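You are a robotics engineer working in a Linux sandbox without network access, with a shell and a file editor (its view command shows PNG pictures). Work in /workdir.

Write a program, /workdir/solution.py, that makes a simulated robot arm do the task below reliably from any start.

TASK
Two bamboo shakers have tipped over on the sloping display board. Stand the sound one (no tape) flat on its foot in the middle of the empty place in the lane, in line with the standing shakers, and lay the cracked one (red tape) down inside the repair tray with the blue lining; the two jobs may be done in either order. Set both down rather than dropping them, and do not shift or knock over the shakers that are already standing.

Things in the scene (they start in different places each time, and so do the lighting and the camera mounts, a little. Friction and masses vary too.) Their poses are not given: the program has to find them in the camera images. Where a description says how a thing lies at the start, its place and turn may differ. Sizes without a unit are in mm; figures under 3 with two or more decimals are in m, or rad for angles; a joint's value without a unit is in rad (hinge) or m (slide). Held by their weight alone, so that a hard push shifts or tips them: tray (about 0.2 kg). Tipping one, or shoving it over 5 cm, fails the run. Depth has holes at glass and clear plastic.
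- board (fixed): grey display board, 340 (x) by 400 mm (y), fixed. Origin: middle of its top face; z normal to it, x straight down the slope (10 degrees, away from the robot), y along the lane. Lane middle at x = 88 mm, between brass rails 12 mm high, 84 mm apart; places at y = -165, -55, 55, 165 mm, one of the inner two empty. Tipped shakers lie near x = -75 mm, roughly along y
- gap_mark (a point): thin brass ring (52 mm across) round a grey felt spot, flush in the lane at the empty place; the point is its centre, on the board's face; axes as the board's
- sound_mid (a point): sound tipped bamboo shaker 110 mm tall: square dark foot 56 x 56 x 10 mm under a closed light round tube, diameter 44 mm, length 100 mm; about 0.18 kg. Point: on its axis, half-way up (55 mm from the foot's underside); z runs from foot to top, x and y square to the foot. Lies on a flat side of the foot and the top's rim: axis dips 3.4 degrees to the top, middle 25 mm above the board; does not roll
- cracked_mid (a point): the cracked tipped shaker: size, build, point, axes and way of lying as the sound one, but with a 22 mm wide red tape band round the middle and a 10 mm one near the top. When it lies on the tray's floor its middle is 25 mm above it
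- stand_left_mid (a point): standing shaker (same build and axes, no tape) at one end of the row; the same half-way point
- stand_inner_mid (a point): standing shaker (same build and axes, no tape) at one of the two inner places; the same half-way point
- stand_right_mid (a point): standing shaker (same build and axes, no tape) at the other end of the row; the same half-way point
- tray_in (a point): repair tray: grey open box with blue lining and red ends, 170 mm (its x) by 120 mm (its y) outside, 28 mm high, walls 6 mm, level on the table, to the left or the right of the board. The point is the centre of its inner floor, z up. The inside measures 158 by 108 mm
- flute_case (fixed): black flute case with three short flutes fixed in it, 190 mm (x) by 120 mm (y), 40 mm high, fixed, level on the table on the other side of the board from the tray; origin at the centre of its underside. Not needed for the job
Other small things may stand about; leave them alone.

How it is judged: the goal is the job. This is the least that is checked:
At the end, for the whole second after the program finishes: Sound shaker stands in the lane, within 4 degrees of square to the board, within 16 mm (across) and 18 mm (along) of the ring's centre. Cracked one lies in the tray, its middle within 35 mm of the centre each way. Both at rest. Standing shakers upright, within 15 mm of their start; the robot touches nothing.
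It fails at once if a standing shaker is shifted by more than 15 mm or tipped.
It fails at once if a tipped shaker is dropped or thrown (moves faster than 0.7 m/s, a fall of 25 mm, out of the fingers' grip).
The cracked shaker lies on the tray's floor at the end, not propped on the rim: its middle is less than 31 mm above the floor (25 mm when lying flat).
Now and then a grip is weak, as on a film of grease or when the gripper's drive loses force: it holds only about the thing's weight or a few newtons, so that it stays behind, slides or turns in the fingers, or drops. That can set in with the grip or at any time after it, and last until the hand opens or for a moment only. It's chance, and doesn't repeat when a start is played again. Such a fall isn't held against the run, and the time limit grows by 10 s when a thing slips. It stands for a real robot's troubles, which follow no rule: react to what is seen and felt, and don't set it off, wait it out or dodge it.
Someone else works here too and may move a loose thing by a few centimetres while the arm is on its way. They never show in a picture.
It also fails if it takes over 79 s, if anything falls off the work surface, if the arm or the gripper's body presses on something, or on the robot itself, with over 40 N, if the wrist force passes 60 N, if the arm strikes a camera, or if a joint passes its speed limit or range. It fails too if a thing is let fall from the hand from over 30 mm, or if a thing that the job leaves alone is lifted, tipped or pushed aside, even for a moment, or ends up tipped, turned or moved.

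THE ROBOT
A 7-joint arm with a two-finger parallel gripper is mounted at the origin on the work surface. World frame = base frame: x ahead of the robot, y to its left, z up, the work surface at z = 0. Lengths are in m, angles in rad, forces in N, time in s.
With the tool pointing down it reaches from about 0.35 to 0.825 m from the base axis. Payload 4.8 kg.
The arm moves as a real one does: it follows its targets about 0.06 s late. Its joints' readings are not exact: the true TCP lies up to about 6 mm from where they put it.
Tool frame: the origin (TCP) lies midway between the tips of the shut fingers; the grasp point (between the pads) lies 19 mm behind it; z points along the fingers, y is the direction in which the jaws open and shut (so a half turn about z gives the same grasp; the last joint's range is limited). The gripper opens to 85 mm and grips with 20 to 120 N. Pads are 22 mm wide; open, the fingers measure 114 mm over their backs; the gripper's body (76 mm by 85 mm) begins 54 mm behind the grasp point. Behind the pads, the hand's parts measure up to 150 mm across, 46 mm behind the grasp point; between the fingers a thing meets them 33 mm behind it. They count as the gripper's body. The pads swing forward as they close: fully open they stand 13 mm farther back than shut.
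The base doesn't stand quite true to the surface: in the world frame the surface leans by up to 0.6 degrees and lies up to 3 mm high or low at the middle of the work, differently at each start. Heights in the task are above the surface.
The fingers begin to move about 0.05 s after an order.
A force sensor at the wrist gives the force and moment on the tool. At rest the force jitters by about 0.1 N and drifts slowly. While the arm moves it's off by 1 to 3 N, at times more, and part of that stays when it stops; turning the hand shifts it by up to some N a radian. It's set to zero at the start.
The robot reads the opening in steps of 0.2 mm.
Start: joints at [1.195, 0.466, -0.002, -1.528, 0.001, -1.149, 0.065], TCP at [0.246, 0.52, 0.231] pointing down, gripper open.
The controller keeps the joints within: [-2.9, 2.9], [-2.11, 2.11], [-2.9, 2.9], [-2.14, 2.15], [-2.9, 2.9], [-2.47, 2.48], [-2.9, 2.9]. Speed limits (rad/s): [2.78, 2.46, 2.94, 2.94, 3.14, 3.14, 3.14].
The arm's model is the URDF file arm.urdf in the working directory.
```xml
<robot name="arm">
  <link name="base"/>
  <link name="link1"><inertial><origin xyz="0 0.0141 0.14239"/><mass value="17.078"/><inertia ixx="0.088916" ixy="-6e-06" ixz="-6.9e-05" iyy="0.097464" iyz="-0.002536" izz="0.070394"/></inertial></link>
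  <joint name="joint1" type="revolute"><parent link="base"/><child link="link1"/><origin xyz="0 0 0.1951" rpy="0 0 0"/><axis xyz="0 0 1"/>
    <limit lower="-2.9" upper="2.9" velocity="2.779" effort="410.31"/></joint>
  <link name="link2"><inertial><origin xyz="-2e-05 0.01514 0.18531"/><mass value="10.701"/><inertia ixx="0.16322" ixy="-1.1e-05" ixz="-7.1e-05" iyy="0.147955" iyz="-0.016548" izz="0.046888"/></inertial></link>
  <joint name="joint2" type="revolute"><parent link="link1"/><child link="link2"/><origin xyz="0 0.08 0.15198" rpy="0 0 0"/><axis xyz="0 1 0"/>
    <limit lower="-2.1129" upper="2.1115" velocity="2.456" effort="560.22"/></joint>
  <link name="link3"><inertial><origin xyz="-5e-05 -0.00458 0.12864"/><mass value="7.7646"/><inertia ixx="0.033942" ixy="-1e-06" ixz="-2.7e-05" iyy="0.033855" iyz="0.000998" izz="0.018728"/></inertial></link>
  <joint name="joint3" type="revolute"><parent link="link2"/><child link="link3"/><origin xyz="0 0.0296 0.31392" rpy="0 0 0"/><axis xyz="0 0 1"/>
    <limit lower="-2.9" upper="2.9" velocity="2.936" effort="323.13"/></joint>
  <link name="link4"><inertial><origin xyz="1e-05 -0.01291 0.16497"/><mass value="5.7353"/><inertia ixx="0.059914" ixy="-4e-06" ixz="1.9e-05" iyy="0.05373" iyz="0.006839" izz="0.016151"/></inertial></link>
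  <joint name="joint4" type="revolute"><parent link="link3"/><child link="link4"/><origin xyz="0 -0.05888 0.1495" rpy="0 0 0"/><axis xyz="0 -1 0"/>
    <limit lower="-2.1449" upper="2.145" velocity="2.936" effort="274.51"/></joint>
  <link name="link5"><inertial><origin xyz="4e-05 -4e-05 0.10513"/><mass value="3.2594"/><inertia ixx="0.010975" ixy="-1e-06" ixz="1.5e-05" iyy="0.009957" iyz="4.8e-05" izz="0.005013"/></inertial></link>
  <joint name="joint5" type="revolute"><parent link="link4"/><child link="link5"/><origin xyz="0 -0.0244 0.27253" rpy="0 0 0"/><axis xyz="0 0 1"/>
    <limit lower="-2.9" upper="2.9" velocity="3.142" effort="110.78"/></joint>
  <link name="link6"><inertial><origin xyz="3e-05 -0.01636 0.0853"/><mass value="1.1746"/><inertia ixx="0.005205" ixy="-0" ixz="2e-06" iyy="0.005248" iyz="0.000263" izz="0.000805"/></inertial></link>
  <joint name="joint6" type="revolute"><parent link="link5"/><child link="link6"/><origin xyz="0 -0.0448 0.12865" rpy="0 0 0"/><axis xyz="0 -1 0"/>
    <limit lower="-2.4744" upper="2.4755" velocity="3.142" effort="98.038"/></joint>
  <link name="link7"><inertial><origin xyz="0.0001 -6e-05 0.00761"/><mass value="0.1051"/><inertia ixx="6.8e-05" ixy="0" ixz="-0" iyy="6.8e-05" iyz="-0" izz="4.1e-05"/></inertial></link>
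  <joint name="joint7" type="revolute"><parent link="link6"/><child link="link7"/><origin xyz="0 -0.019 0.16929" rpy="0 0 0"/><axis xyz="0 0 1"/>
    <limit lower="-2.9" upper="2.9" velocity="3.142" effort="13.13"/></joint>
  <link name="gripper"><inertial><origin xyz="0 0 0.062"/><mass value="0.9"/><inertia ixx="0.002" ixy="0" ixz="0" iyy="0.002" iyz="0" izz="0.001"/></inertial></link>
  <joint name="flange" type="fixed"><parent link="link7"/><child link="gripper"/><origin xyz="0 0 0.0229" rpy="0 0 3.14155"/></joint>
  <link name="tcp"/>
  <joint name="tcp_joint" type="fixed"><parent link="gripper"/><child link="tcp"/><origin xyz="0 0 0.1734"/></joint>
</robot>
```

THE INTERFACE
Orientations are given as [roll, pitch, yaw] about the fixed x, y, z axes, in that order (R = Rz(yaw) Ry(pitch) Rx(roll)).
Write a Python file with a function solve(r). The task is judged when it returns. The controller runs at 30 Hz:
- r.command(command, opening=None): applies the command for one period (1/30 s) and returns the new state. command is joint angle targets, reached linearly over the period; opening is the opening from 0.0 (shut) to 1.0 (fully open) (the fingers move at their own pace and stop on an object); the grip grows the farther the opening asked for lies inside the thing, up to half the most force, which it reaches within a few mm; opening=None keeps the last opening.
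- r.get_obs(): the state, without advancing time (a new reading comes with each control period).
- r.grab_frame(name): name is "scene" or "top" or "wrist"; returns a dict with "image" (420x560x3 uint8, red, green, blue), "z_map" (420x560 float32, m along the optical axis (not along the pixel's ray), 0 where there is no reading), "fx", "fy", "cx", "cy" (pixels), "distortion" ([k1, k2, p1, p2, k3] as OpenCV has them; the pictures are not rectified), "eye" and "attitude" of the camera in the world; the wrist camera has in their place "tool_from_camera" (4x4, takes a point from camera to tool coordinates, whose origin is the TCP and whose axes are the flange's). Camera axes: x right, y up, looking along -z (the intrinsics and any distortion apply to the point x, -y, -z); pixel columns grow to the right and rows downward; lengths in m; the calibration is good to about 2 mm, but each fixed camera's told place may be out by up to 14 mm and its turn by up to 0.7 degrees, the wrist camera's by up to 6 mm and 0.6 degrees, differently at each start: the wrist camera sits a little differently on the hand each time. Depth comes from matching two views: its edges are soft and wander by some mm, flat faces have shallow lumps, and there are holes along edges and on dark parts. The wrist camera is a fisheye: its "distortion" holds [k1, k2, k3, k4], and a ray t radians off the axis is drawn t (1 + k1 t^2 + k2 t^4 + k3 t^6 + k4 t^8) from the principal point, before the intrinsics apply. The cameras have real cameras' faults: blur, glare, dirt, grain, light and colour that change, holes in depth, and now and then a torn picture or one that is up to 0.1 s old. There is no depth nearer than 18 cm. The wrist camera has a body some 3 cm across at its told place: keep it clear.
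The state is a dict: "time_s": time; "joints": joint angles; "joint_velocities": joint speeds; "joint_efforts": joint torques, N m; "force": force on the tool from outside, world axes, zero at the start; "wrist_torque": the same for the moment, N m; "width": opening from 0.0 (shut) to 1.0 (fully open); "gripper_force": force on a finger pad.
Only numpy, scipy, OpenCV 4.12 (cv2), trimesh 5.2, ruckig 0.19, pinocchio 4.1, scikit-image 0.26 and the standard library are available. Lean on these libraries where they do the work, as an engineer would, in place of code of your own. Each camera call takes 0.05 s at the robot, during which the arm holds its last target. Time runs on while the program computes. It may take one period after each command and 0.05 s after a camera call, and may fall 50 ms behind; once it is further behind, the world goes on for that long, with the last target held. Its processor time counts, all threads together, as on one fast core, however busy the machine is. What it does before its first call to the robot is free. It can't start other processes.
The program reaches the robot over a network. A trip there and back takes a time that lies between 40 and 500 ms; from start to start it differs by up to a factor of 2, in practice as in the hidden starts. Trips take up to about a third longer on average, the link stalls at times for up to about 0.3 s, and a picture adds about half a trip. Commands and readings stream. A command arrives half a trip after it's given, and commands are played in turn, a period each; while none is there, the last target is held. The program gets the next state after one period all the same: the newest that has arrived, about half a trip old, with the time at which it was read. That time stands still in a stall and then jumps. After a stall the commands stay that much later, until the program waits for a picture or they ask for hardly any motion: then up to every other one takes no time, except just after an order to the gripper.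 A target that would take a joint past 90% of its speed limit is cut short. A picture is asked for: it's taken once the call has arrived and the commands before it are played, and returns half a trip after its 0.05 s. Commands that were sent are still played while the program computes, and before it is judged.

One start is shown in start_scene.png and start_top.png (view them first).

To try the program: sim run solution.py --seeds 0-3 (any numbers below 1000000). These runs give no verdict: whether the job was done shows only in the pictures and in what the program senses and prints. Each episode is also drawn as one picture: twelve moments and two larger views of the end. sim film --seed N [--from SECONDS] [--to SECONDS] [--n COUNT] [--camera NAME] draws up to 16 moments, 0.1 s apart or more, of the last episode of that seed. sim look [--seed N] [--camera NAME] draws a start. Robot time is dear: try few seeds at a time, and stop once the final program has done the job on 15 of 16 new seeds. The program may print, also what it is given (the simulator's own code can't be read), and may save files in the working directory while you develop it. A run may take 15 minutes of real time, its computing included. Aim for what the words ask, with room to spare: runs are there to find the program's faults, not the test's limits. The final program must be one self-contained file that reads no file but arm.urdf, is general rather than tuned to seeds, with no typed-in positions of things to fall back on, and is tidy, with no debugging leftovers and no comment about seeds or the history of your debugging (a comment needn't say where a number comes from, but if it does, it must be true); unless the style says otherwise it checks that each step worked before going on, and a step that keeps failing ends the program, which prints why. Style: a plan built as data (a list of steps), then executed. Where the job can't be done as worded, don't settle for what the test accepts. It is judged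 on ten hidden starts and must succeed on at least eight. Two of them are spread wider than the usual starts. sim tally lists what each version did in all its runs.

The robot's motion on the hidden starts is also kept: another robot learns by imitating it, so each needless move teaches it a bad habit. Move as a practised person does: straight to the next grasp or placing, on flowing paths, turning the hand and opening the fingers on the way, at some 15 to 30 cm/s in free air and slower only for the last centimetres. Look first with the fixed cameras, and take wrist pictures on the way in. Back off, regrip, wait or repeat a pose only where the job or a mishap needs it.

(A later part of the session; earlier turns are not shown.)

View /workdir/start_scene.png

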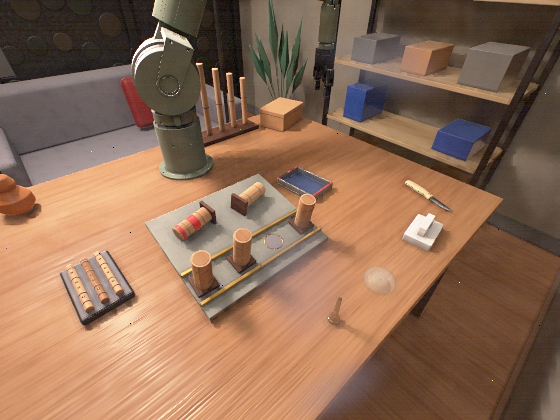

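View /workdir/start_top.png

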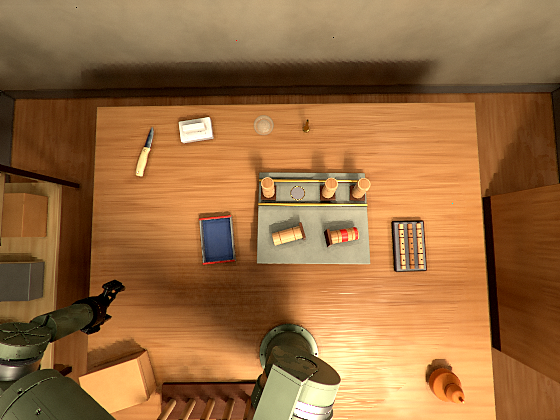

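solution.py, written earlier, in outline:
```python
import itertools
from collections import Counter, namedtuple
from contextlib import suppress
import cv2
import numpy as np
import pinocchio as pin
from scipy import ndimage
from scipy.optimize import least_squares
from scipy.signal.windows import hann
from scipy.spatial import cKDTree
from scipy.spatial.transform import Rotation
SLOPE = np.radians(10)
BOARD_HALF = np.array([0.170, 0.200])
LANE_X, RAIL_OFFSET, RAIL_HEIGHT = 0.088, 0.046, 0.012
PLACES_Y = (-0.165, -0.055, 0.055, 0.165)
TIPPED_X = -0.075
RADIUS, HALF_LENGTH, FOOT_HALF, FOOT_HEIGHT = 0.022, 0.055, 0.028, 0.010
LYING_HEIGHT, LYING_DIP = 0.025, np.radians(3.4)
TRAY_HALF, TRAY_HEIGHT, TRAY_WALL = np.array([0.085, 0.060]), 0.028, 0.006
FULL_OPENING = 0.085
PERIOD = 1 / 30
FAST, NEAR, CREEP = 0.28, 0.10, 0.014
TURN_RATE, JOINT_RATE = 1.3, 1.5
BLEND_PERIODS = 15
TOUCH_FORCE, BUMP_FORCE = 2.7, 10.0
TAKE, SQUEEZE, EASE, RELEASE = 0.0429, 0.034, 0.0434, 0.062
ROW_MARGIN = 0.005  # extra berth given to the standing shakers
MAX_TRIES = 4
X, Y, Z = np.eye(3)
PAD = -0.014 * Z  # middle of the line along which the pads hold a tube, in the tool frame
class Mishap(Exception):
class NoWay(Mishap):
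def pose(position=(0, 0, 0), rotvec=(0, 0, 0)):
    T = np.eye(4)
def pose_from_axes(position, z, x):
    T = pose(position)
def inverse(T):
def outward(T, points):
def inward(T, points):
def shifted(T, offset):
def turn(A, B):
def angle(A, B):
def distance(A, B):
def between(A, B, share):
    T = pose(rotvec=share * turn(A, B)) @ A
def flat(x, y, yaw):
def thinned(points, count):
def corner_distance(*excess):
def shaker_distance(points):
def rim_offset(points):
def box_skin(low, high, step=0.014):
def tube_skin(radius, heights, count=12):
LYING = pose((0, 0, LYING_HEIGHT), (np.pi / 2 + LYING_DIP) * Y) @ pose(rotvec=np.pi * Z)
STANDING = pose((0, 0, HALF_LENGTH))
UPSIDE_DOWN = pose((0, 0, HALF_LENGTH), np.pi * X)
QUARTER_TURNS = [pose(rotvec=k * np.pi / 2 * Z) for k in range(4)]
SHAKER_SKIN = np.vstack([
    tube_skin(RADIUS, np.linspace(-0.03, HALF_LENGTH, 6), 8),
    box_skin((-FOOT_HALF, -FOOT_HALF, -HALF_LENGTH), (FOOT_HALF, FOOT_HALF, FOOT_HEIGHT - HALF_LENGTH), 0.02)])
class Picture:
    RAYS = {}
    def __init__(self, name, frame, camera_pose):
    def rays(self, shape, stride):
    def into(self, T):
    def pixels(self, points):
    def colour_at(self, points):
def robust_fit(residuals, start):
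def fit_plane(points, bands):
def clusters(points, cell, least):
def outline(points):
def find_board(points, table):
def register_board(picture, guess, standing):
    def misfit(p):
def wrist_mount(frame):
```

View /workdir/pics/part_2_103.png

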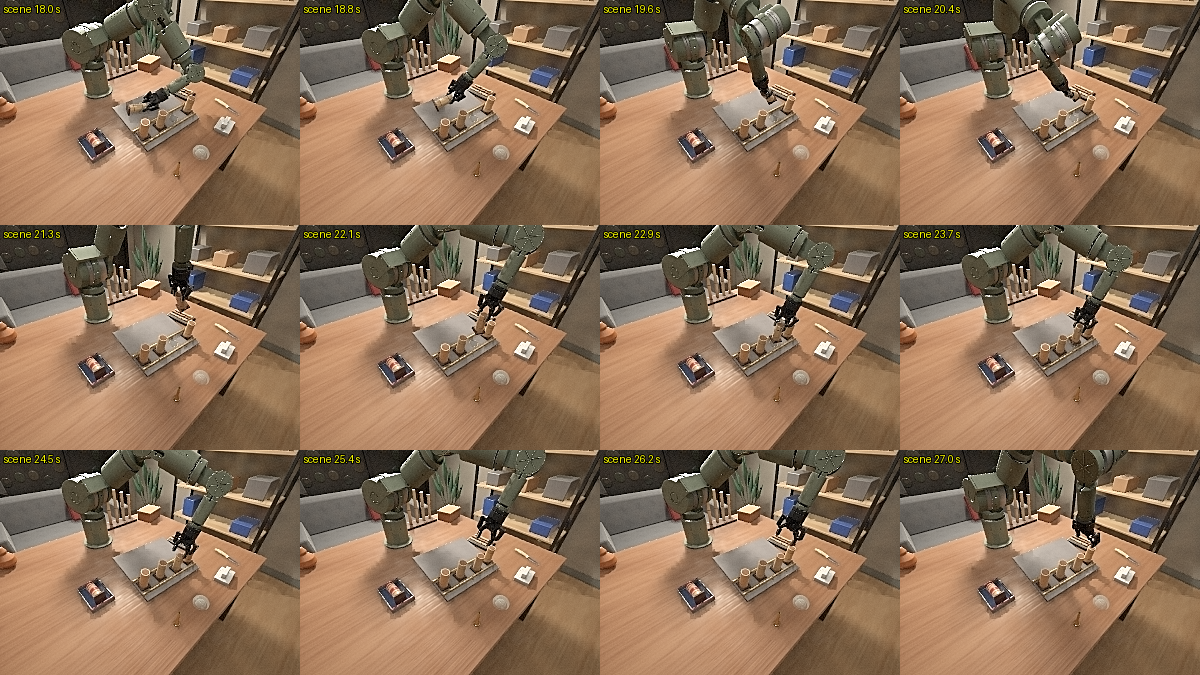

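```bash
cd /workdir && cat > dev/inj3.py <<'EOF'

INJ['cracked']=[]
import pickle,os
_fh=fit_held
def fit_held(points,picture,tool,expected):
    h=_fh(points,picture,tool,expected)
    pickle.dump((points,picture.__dict__|{'lens':None},tool,expected,h),open('dev/data/held_%d_%d.pkl'%(os.getpid(),len(HS)),'wb')); HS.append(1)
    print('held',np.round(1000*h[:3,3]),np.round(h[:3,2],2),'exp',np.round(1000*expected[:3,3]),np.round(expected[:3,2],2),'pad in shaker',np.round(1000*inward(h,PAD)), os.getpid())
    return h
HS=[]
EOF
cat solution.py dev/inj1.py dev/inj3.py > dev/x1.py; sim run dev/x1.py --seeds 103
```

```text
seed 103: ran (38.96 s, 0.28 s of it while the program computed)
  peaks (forces smoothed over 0.04 s; joint_speed as a share of its limit): {'wrist_N': 20.85, 'joint_speed': 0.48}; upsets: ['tray was moved 18 mm at 6.4 s']
  printed:
      0.0 s  survey 
      0.5 s  approach cracked
      2.5 s  aim cracked
      3.1 s  grip cracked
      4.7 s  carry cracked
      7.2 s  check_hold cracked
    held [ -8.  -3. -15.] [-1.    0.    0.04] exp [ -3.  -0. -13.] [-1. -0. -0.] pad in shaker [-1. -3. -8.] 5429
      7.5 s  set_down cracked
      9.5 s  approach sound
     11.4 s  aim sound
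     11.6 s  grip sound
     13.4 s  carry sound
     15.4 s  check_hold sound
    held [44.  3. 43.] [0.6 0.  0.8] exp [-19.   0.  13.] [ 0.62  0.   -0.79] pad in shaker [ -1.  -3. -72.] 5429
             it has turned -105 degrees and slid 106 mm in the fingers: allowing for that
     15.6 s  set_down sound
             set_down failed: the sound shaker had to be laid down for a fresh grip
     18.1 s  approach sound
     20.2 s  aim sound
     20.6 s  grip sound
     23.6 s  carry sound
     25.7 s  check_hold sound
    held [ 6. -2.  8.] [-0.61  0.   -0.79] exp [19. -0. 13.] [-0.62 -0.   -0.79] pad in shaker [ 9. -2. 21.] 5429
     26.0 s  set_down sound
     28.2 s  withdraw 
     29.0 s  inspect 
             sound shaker: 14 mm across and -6 mm along from the ring's centre
             cracked shaker: -12 and 3 mm from the tray's centre, 25 mm above its floor
             inspect failed: not in place: sound
     29.3 s  search sound
     29.8 s  approach sound
     31.1 s  aim sound
     31.6 s  grip sound
     33.5 s  carry sound
     34.5 s  check_hold sound
    held [-12.   3.   6.] [ 0.61  0.   -0.8 ] exp [-19.  -0.  13.] [ 0.62 -0.   -0.79] pad in shaker [ 3.  3. 23.] 5429
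     34.7 s  set_down sound
     36.4 s  withdraw 
     37.2 s  inspect 
             sound shaker: 0 mm across and -1 mm along from the ring's centre
             cracked shaker: -12 and 4 mm from the tray's centre, 25 mm above its floor
    done: the sound shaker stands in the lane and the cracked one lies in the tray
seed 103 drawn, picture: /workdir/pics/film_33_103.png
1 run
```

```bash
cd /workdir && cat > dev/t13.py <<'EOF'
import sys,glob,pickle; sys.path.insert(0,'.')
from solution import *
ims=[]
for f in sys.argv[1:]:
    P,d,tool,exp,h0=pickle.load(open(f,'rb'))
    p=Picture.__new__(Picture); p.__dict__=d; p.lens=cv2
    try: h=fit_held(P,p,tool,exp)
    except Mishap as m: print(m); h=exp
    print(f,np.round(1000*h[:3,3]),np.degrees(turn(exp,h))[1].round(1),'pad',np.round(1000*inward(h,PAD)),'world shift',np.round(1000*tool[:3,:3]@(h-exp)[:3,3]),'tool z',tool[:3,2].round(2),'y',tool[:3,1].round(2), 'eye',p.pose[:3,3].round(2))
    c=p.pixels((tool@exp)[None,:3,3])[0].astype(int); z=4; R=44
    im=cv2.resize(p.image[c[1]-R:c[1]+R,c[0]-R:c[0]+R,::-1],None,fx=z,fy=z,interpolation=cv2.INTER_CUBIC); im2=im.copy(); im0=im.copy()
    sk=np.vstack([tube_skin(RADIUS,[.055],24),box_skin((-.028,-.028,-.055),(.028,.028,-.045),.014)])
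    for T,col in ((exp,(0,255,0)),(h,(255,0,255))):
        for u in (p.pixels(outward(tool@T,sk))-c+R+.5)*z: cv2.circle(im,(int(u[0]),int(u[1])),1,col,-1)
    dd=shaker_distance(inward(tool@h,P)); col=cv2.applyColorMap(np.clip(dd/.016*255+128,0,255).astype(np.uint8)[:,None],cv2.COLORMAP_TURBO)[:,0]
    for u,cc in zip((p.pixels(P)-c+R+.5)*z,col): cv2.circle(im2,(int(u[0]),int(u[1])),1,tuple(map(int,cc)),-1)
    ims.append(np.vstack([im0,im,im2]))
cv2.imwrite('dev/a.png',np.hstack(ims))
EOF
python3 dev/t13.py dev/data/held_5429_*.pkl; sim film --seed 103 --from 14 --to 19 --n 12
```

View /workdir/dev/a.png

```text
dev/data/held_5429_0.pkl [ -8.  -3. -15.] 2.3 pad [-1. -3. -8.] world shift [-6.  2.  1.] tool z [ 0.23  0.   -0.97] y [ 0.08 -1.    0.02] eye [ 0.42 -0.48  0.66]
dev/data/held_5429_1.pkl [44.  3. 43.] -105.3 pad [ -1.  -3. -72.] world shift [ 3. 68. 16.] tool z [ 0.    0.62 -0.79] y [1. 0. 0.] eye [ 0.42 -0.48  0.66]
dev/data/held_5429_2.pkl [ 6. -2.  8.] -0.3 pad [ 9. -2. 21.] world shift [-2. -7. 12.] tool z [ 0.   -0.62 -0.79] y [1. 0. 0.] eye [ 0.42 -0.48  0.66]
dev/data/held_5429_3.pkl [-12.   3.   6.] 0.7 pad [ 3.  3. 23.] world shift [ 3.  1. 11.] tool z [ 0.    0.62 -0.79] y [1. 0. 0.] eye [ 0.42 -0.48  0.66]
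picture: /workdir/pics/part_3_103.png
```

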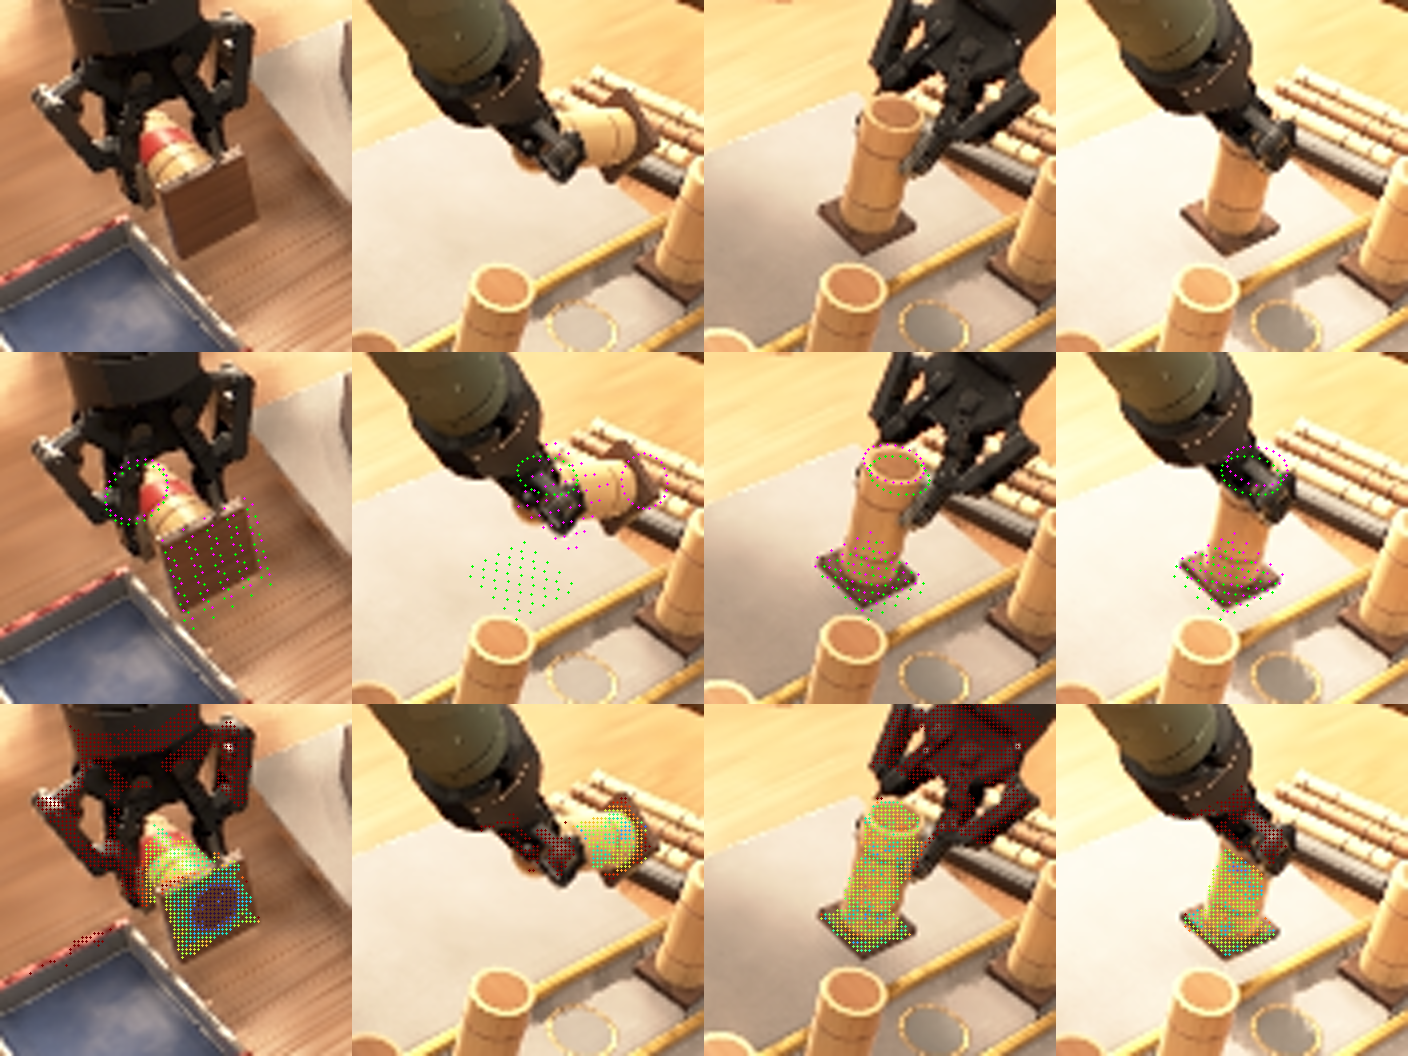

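```bash
cd /workdir && cat > dev/trace.py <<'EOF'

# dev only: report heights
import pickle,os
_feel=Robot.feel; _sd=Job.set_down; _wp=Job.wrist_picture; _ch=Job.check_hold; J=[]; HS=[]
def feel(s,tr,th):
    m=_feel(s,tr,th)
    if J:
        j=J[0]; pl=j.target@inverse(j.in_hand); h=lambda q:1000*(j.tool(q)-pl)[:3,3]@j.up(j.target)
        print('   TOUCH', None if m is None else round(h(tr[m]),1),'end',round(h(tr[-1]),1),'sent',round(h(s.q),1))
    return m
def set_down(j,n):
    J[:]=[j]
    try: _sd(j,n)
    finally: J[:]=[]
def wp(j,register=True):
    b=j.scene.board; p=_wp(j,register)
    if register: print('   REG',np.round(1000*(inverse(b)@j.scene.board)[:3,3],1),np.degrees(turn(b,j.scene.board)).round(1),'eye',np.round(p.pose[:3,3],2))
    return p
def check_hold(j,n):
    b=j.scene.board; _ch(j,n); print('   DB',np.round(1000*(inverse(b)@j.scene.board)[:3,3],1))
_fh=fit_held
def fit_held(points,picture,tool,expected):
    h=_fh(points,picture,tool,expected)
    pickle.dump((points,picture.__dict__|{'lens':None},tool,expected,h),open('dev/data/held_%d_%d.pkl'%(os.getpid(),len(HS)),'wb')); HS.append(1)
    print('   HELD',np.round(1000*tool[:3,:3]@(h-expected)[:3,3],1),np.degrees(turn(expected,h))[1].round(1),os.getpid())
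    return h
_wm=wrist_mount
def wrist_mount(f):
    m=_wm(f); print('   MOUNT',np.round(1000*(m-np.array(f['tool_from_camera']))[:3,3],1)); return m
Robot.feel=feel; Job.set_down=set_down; Job.wrist_picture=wp; Job.check_hold=check_hold
EOF
cat solution.py dev/trace.py dev/rec_tail.py > dev/x3.py; sim run dev/x3.py --seeds 103; cat dev/replay.py dev/log.py
```

```text
seed 103: ran (19.42 s, 0.15 s of it while the program computed)
  peaks (forces smoothed over 0.04 s; joint_speed as a share of its limit): {'wrist_N': 21.18, 'joint_speed': 0.46}; upsets: ['tray was moved 18 mm at 6.0 s']
  printed:
    log dev/data/run_26244_7391.pkl
      0.0 s  survey 
       MOUNT [ 2.7 -2.   1.5]
      0.5 s  approach cracked
      2.5 s  aim cracked
       REG [  5.1 -11.4   9.3] [-0.5  0.1  0.1] eye [-0.07  0.18  0.25]
      2.7 s  grip cracked
      4.4 s  carry cracked
      6.8 s  check_hold cracked
       HELD [-0.1 -2.7  0.2] -0.2 7391
       DB [ 0.2  0.  -1.4]
      7.2 s  set_down cracked
       TOUCH -0.7 end -9.0 sent -3.4
      8.9 s  approach sound
     10.8 s  aim sound
       REG [-1.4 -1.8 -0. ] [-0.   0.2  0.1] eye [-0.01  0.07  0.21]
     11.1 s  grip sound
     12.9 s  carry sound
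     14.8 s  check_hold sound
       HELD [-0.2 -4.5  1.2] -0.2 7391
       DB [0. 0. 0.]
     15.1 s  set_down sound
       TOUCH 0.1 end -12.0 sent -3.1
     16.8 s  withdraw 
     17.6 s  inspect 
             sound shaker: -1 mm across and -0 mm along from the ring's centre
             cracked shaker: 4 and -3 mm from the tray's centre, 25 mm above its floor
    done: the sound shaker stands in the lane and the cracked one lies in the tray
seed 103 drawn, picture: /workdir/pics/film_34_103.png
1 run
# replay a recorded run's frames through the current perception code, with overlays
import sys; sys.path.insert(0,'dev')
from log import *
import solution as S
def draw(p,sc,z=1.5,held=None):
    im=cv2.resize(p.image[:,:,::-1],None,fx=z,fy=z,interpolation=cv2.INTER_CUBIC)
    def dots(P,c):
        for u in (p.pixels(P)+.5)*z:
            if np.abs(u).max()<1e4: cv2.circle(im,(int(u[0]),int(u[1])),1,c,-1)
    sk=np.vstack([tube_skin(RADIUS,[.055],24),box_skin((-.028,-.028,-.055),(.028,.028,-.045),.014)])
    for n,T in sc.shakers.items(): dots(outward(T,sk),(0,255,0) if n=='sound' else (255,0,255))
    if held is not None: dots(outward(held,sk),(255,255,0))
    r=box_skin((-.082,-.057,.022),(.082,.057,.023),.01); dots(outward(sc.tray,r[np.abs(rim_offset(r))<1e-3]),(0,255,255))
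    dots(tube_skin(.026,[0],16)+[*sc.gap,0],(255,0,0))
    for s in sc.standing: dots(tube_skin(.022,[.11],16)+[*s,0],(255,0,0))
    return im
def frames(f):
    L=load(f); return [(e[1],e[2],L[i+1][1]) for i,e in enumerate(L) if e[0]=='frame' and i+1<len(L)]
def fixed(n,f):
    return Picture(n,f,pose(f['eye'],Rotation.from_euler('xyz',f['attitude']).as_rotvec()))
def show(T): return np.r_[T[:3,3]*1e3,Rotation.from_matrix(T[:3,:3]).as_euler('xyz',degrees=True)]
if __name__=='__main__':
  rows=[]
  for f in logs()[-2:]:
    F=frames(f); sc=Scene(fixed(*F[0][:2]),fixed(*F[1][:2])); M=wrist_mount(F[2][1]); print('first',show(sc.board),(M-F[2][1]['tool_from_camera'])[:3,3]*1e3); row=[];dz=[]
    for n,fr,st in F[3:]:
        if n!='wrist': continue
        p=Picture(n,fr,K.forward(st['joints'])@M)
        try: sc.board=register_board(p,sc.board,sc.standing); print('  board',show(sc.board))
        except Mishap as e: print('  ',e)
        p.into(sc.board); row.append(draw(p,sc,1.1))
        im=np.zeros((420,560,3),np.uint8); h=p.points[:,2] if len(row)!=2 else inward(sc.tray,p.points)[:,2]*3
        col=cv2.applyColorMap(np.clip((h+.03)/.15*255,0,255).astype(np.uint8)[:,None],cv2.COLORMAP_TURBO)[:,0]
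        for u,c in zip(p.pixels(p.points),col): cv2.circle(im,(int(u[0]),int(u[1])),2,tuple(map(int,c)),-1)
        dz.append(cv2.resize(im,None,fx=1.1,fy=1.1))
        if len(row)==2:
            P=inward(sc.tray,p.points); r=rim_offset(P); print('  floor',np.median(P[r<-.02,2])*1e3,'table',np.median(P[(r>.02)&(r<.05)&(P[:,2]<.015),2])*1e3,'rim',np.percentile(P[abs(r)<.006,2],80)*1e3)
    rows+=[np.hstack(row[:3]),np.hstack(dz[:3])]
  cv2.imwrite('dev/a.png',np.vstack(rows))
import pickle,glob,sys,os
sys.path.insert(0,'.')
from solution import *
np.set_printoptions(precision=1,suppress=True,linewidth=200)
def load(f):
    out=[]
    with open(f,'rb') as h:
        while True:
            try: out.append(pickle.load(h))
            except Exception: return out
def logs(): return sorted(glob.glob('dev/data/run_*'),key=os.path.getmtime)
K=Kinematics()
if __name__=='__main__':
    f=logs()[int(sys.argv[1])] if len(sys.argv[1])<4 else glob.glob('dev/data/run_*'+sys.argv[1]+'*')[0]
    a,b=float(sys.argv[2]),float(sys.argv[3]); t=0
    for e in load(f):
        if e[0]=='cmd':
            st=e[3]; t=st['time_s']
            if a<=t<=b: print('%.3f'%t,K.forward(e[1])[:3,3]*1e3,(K.forward(st['joints'])-K.forward(e[1]))[:3,3]*1e3,'F',st['force'],'M',st['wrist_torque']*1e3,'o %.0f w %.1f g %.1f'%(e[2]*85,st['width']*85,st['gripper_force']),'cpu %.0f'%(e[4]*1e3))
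        elif e[0]=='frame' and a<=t<=b: print(e[1],'cpu %.0f'%(e[3]*1e3))
```

```bash
cd /workdir && cat > dev/t14.py <<'EOF'
import sys; sys.path.insert(0,'dev')
from replay import *
ims=[]
for f in logs():
    F=[x for x in frames(f) if x[0]=='wrist' and x[2]['width']>.97]
    print(f[-14:], *[(wrist_mount(x[1])-x[1]['tool_from_camera'])[:3,3]*1e3 for x in F[:4]])
for x in F:
    fr=x[1]; z=2; im=cv2.resize(fr['image'][:,:,::-1],None,fx=z,fy=z,interpolation=cv2.INTER_CUBIC)
    half, tip, face = 0.011, -0.013, FULL_OPENING / 2
    edges = [((-half, face, tip - 0.022), (-half, face, tip - 0.002)),((-0.008, face, tip), (0.008, face, tip)),((half, face + 0.002, tip), (half, face + 0.005, tip))]
    for M,c in ((np.array(fr['tool_from_camera']),(0,255,0)),(wrist_mount(fr),(255,0,255))):
        p=Picture('wrist',fr,M)
        for s in (1,-1):
            for a,b in edges:
                for u in (p.pixels(np.linspace(a,b,5)*(1,s,1))+.5)*z: cv2.circle(im,(int(u[0]),int(u[1])),1,c,-1)
    ims.append(im[420:])
cv2.imwrite('dev/a.png',np.vstack(ims))
EOF
python3 dev/t14.py
```

View /workdir/dev/a.png

```text
24645_4513.pkl [ 4.5 -1.8  2.6] [ 4.5 -1.8  2.6]
24685_5253.pkl [ 4.5 -1.8  2.6] [ 4.5 -1.8  2.6]
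24739_5861.pkl [ 4.5 -1.8  2.6] [ 4.5 -1.8  2.6]
24739_5860.pkl [3.1 4.1 2.2] [3.1 4.1 2.2]
24788_7090.pkl [-1.2 -0.  -0.7] [-1.6 -0.1 -1. ] [-1.7  1.6 -0.9]
24788_7089.pkl [ 4.5 -1.8  2.6] [ 4.5 -1.8  2.6] [ 4.5 -1.8  2.6]
24978_9186.pkl [ 2.  -2.6  1. ] [ 2.4 -2.6  1.3] [ 2.3 -2.7  1.2]
24978_9189.pkl [1.7 2.2 1.2] [1.7 1.2 1.1] [3.3 2.3 2.2]
24978_9190.pkl [ 3.8 -1.   2.3] [ 4.1 -1.1  2.4] [ 3.8 -1.   2.3]
24978_9185.pkl [ 3.4 -1.1  2. ] [ 4.1 -1.1  2.4] [ 3.8 -1.   2.3] [ 3.7 -1.2  2.2]
5263_14109.pkl [1.9 0.3 1.2] [1.9 0.3 1.2] [2.2 0.3 1.3] [2.2 0.3 1.3]
5286_15442.pkl [ 0.  -0.6 -0. ] [0.4 0.4 0.3] [0.4 0.4 0.3] [0.3 0.3 0.2]
5427_18694.pkl [1.6 1.4 1.1] [1.6 1.4 1.1] [1.7 2.2 1.2]
5427_18691.pkl [-1.5 -3.7 -1.2] [-1.3 -3.6 -1.1] [-1.2 -3.8 -1. ]
5427_18690.pkl [ 2.6 -0.   1.6] [3.1 0.  1.9] [ 2.6 -0.   1.6]
5427_18693.pkl [-3.5  0.3 -2.1] [-3.5  0.3 -2.1] [-3.2  0.2 -1.9]
5445_20700.pkl [3.9 2.1 2.5] [3.9 2.1 2.5] [3.9 0.8 2.4]
5446_20961.pkl [ 2.5 -1.2  1.4] [ 2.5 -1.2  1.4] [ 2.5 -1.2  1.4]
26244_7391.pkl [ 2.7 -2.   1.5] [ 3.3 -2.8  1.8] [ 2.9 -2.9  1.5]
```

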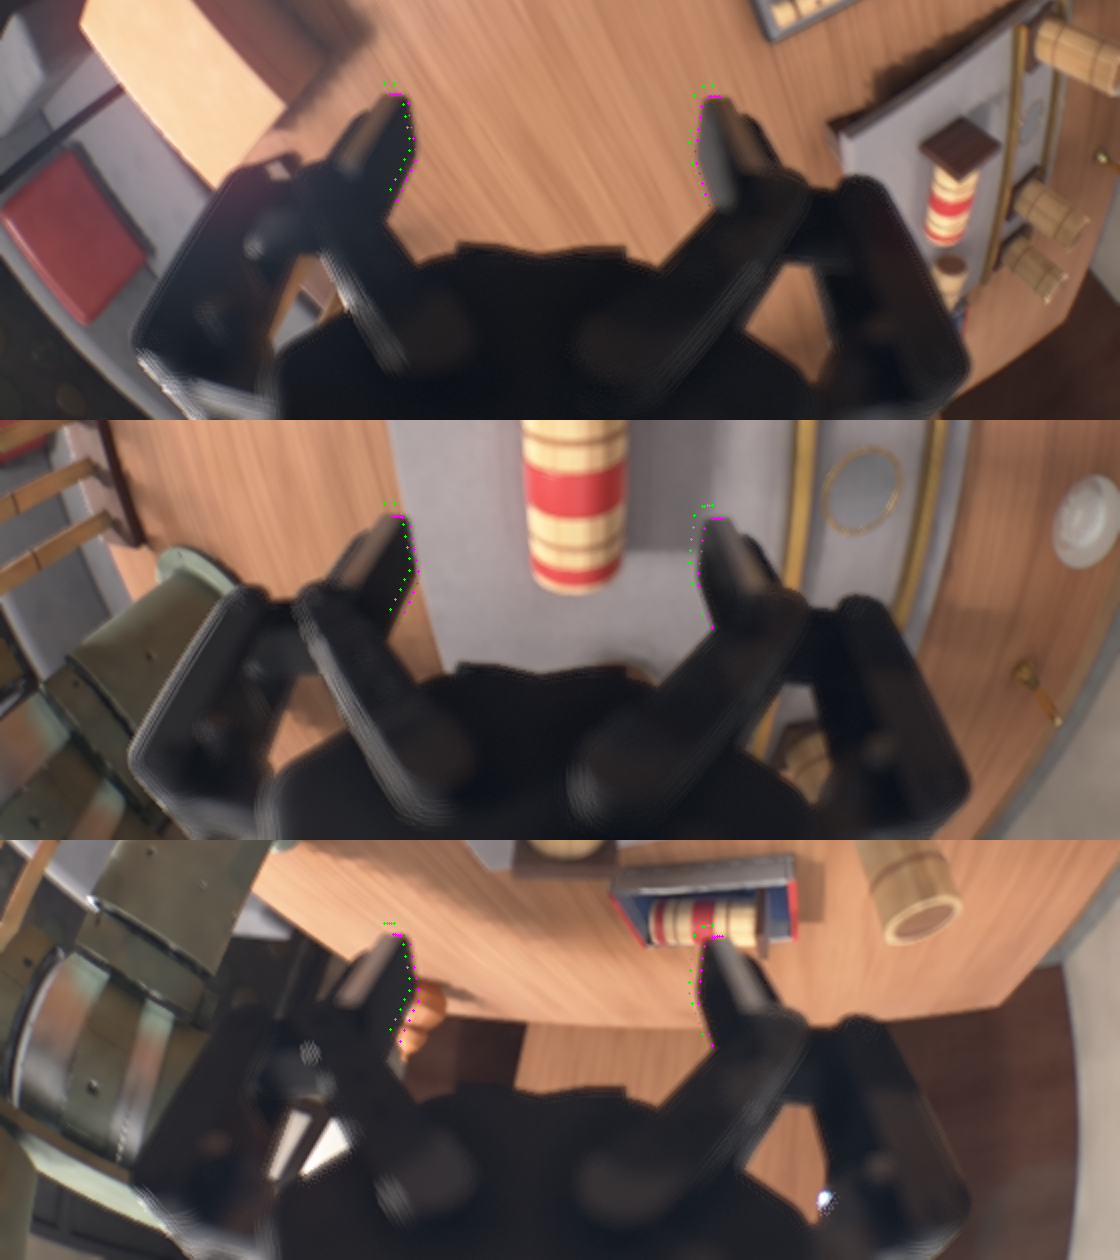

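```bash
cd /workdir && (cat solution.py dev/inj1.py; echo "INJ['cracked']=[]"; cat dev/trace.py dev/rec_tail.py) > dev/x3.py; sim run dev/x3.py --seeds 103; grep -n -A28 "seed 103" dev/f1.txt | head -40
```

```text
seed 103: ran (20.19 s, 0.23 s of it while the program computed)
  peaks (forces smoothed over 0.04 s; joint_speed as a share of its limit): {'wrist_N': 22.6, 'joint_speed': 0.46}; upsets: ['tray was moved 18 mm at 6.0 s']
  printed:
    log dev/data/run_26307_8422.pkl
      0.0 s  survey 
       MOUNT [ 2.7 -2.   1.5]
      0.5 s  approach cracked
      2.5 s  aim cracked
       REG [  5.1 -11.4   9.3] [-0.5  0.1  0.1] eye [-0.07  0.18  0.25]
      2.7 s  grip cracked
      4.4 s  carry cracked
      6.8 s  check_hold cracked
       HELD [ 0.4 -2.9 -3.1] -4.7 8422
       DB [ 0.2  0.  -1.4]
      7.2 s  set_down cracked
       TOUCH 2.6 end -9.0 sent 0.3
      8.7 s  approach sound
     10.6 s  aim sound
       REG [-0.7 -2.2  1. ] [-0.1  0.   0.2] eye [-0.01  0.08  0.21]
     10.8 s  grip sound
     12.6 s  carry sound
     14.5 s  check_hold sound
       HELD [-0.4 39.2 20.4] 67.7 8422
             it has turned 68 degrees and slid 10 mm in the fingers: allowing for that
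       DB [ 0. -0.  0.]
     14.8 s  set_down sound
       TOUCH 6.7 end -12.0 sent 2.2
     17.4 s  withdraw 
     18.1 s  inspect 
             sound shaker: -1 mm across and -2 mm along from the ring's centre
             cracked shaker: 3 and -2 mm from the tray's centre, 25 mm above its floor
    done: the sound shaker stands in the lane and the cracked one lies in the tray
seed 103 drawn, picture: /workdir/pics/film_35_103.png
1 run
64:seed 103: ran (19.52 s, 0.13 s of it while the program computed)
65-  peaks (forces smoothed over 0.04 s; joint_speed as a share of its limit): {'wrist_N': 20.96, 'joint_speed': 0.46}; upsets: ['tray was moved 18 mm at 6.0 s']
66-  printed:
67-      0.0 s  survey 
68-      0.5 s  approach cracked
69-      2.5 s  aim cracked
70-      2.7 s  grip cracked
71-      4.3 s  carry cracked
72-      6.7 s  check_hold cracked
73-      7.1 s  set_down cracked
74-      9.1 s  approach sound
75-     11.0 s  aim sound
76-     11.2 s  grip sound
77-     13.0 s  carry sound
78-     15.0 s  check_hold sound
79-     15.2 s  set_down sound
80-     16.9 s  withdraw 
81-     17.7 s  inspect 
82-             sound shaker: -1 mm across and 0 mm along from the ring's centre
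83-             cracked shaker: -2 and 10 mm from the tray's centre, 14 mm above its floor
84-    done: the sound shaker stands in the lane and the cracked one lies in the tray
85-seed 104: ran (20.62 s, 0.14 s of it while the program computed)
86-  peaks (forces smoothed over 0.04 s; joint_speed as a share of its limit): {'wrist_N': 21.37, 'joint_speed': 0.48}
87-  printed:
88-      0.0 s  survey 
89-      0.6 s  approach cracked
90-      3.1 s  aim cracked
91-      3.4 s  grip cracked
92-      5.1 s  carry cracked
--
172:seed 103 drawn, picture: /workdir/pics/film_31_103.png
173-seed 104 drawn, picture: /workdir/pics/film_31_104.png
174-seed 105 drawn, picture: /workdir/pics/film_31_105.png
175-seed 106 drawn, picture: /workdir/pics/film_31_106.png
176-seed 107 drawn, picture: /workdir/pics/film_31_107.png
177-8 run
```

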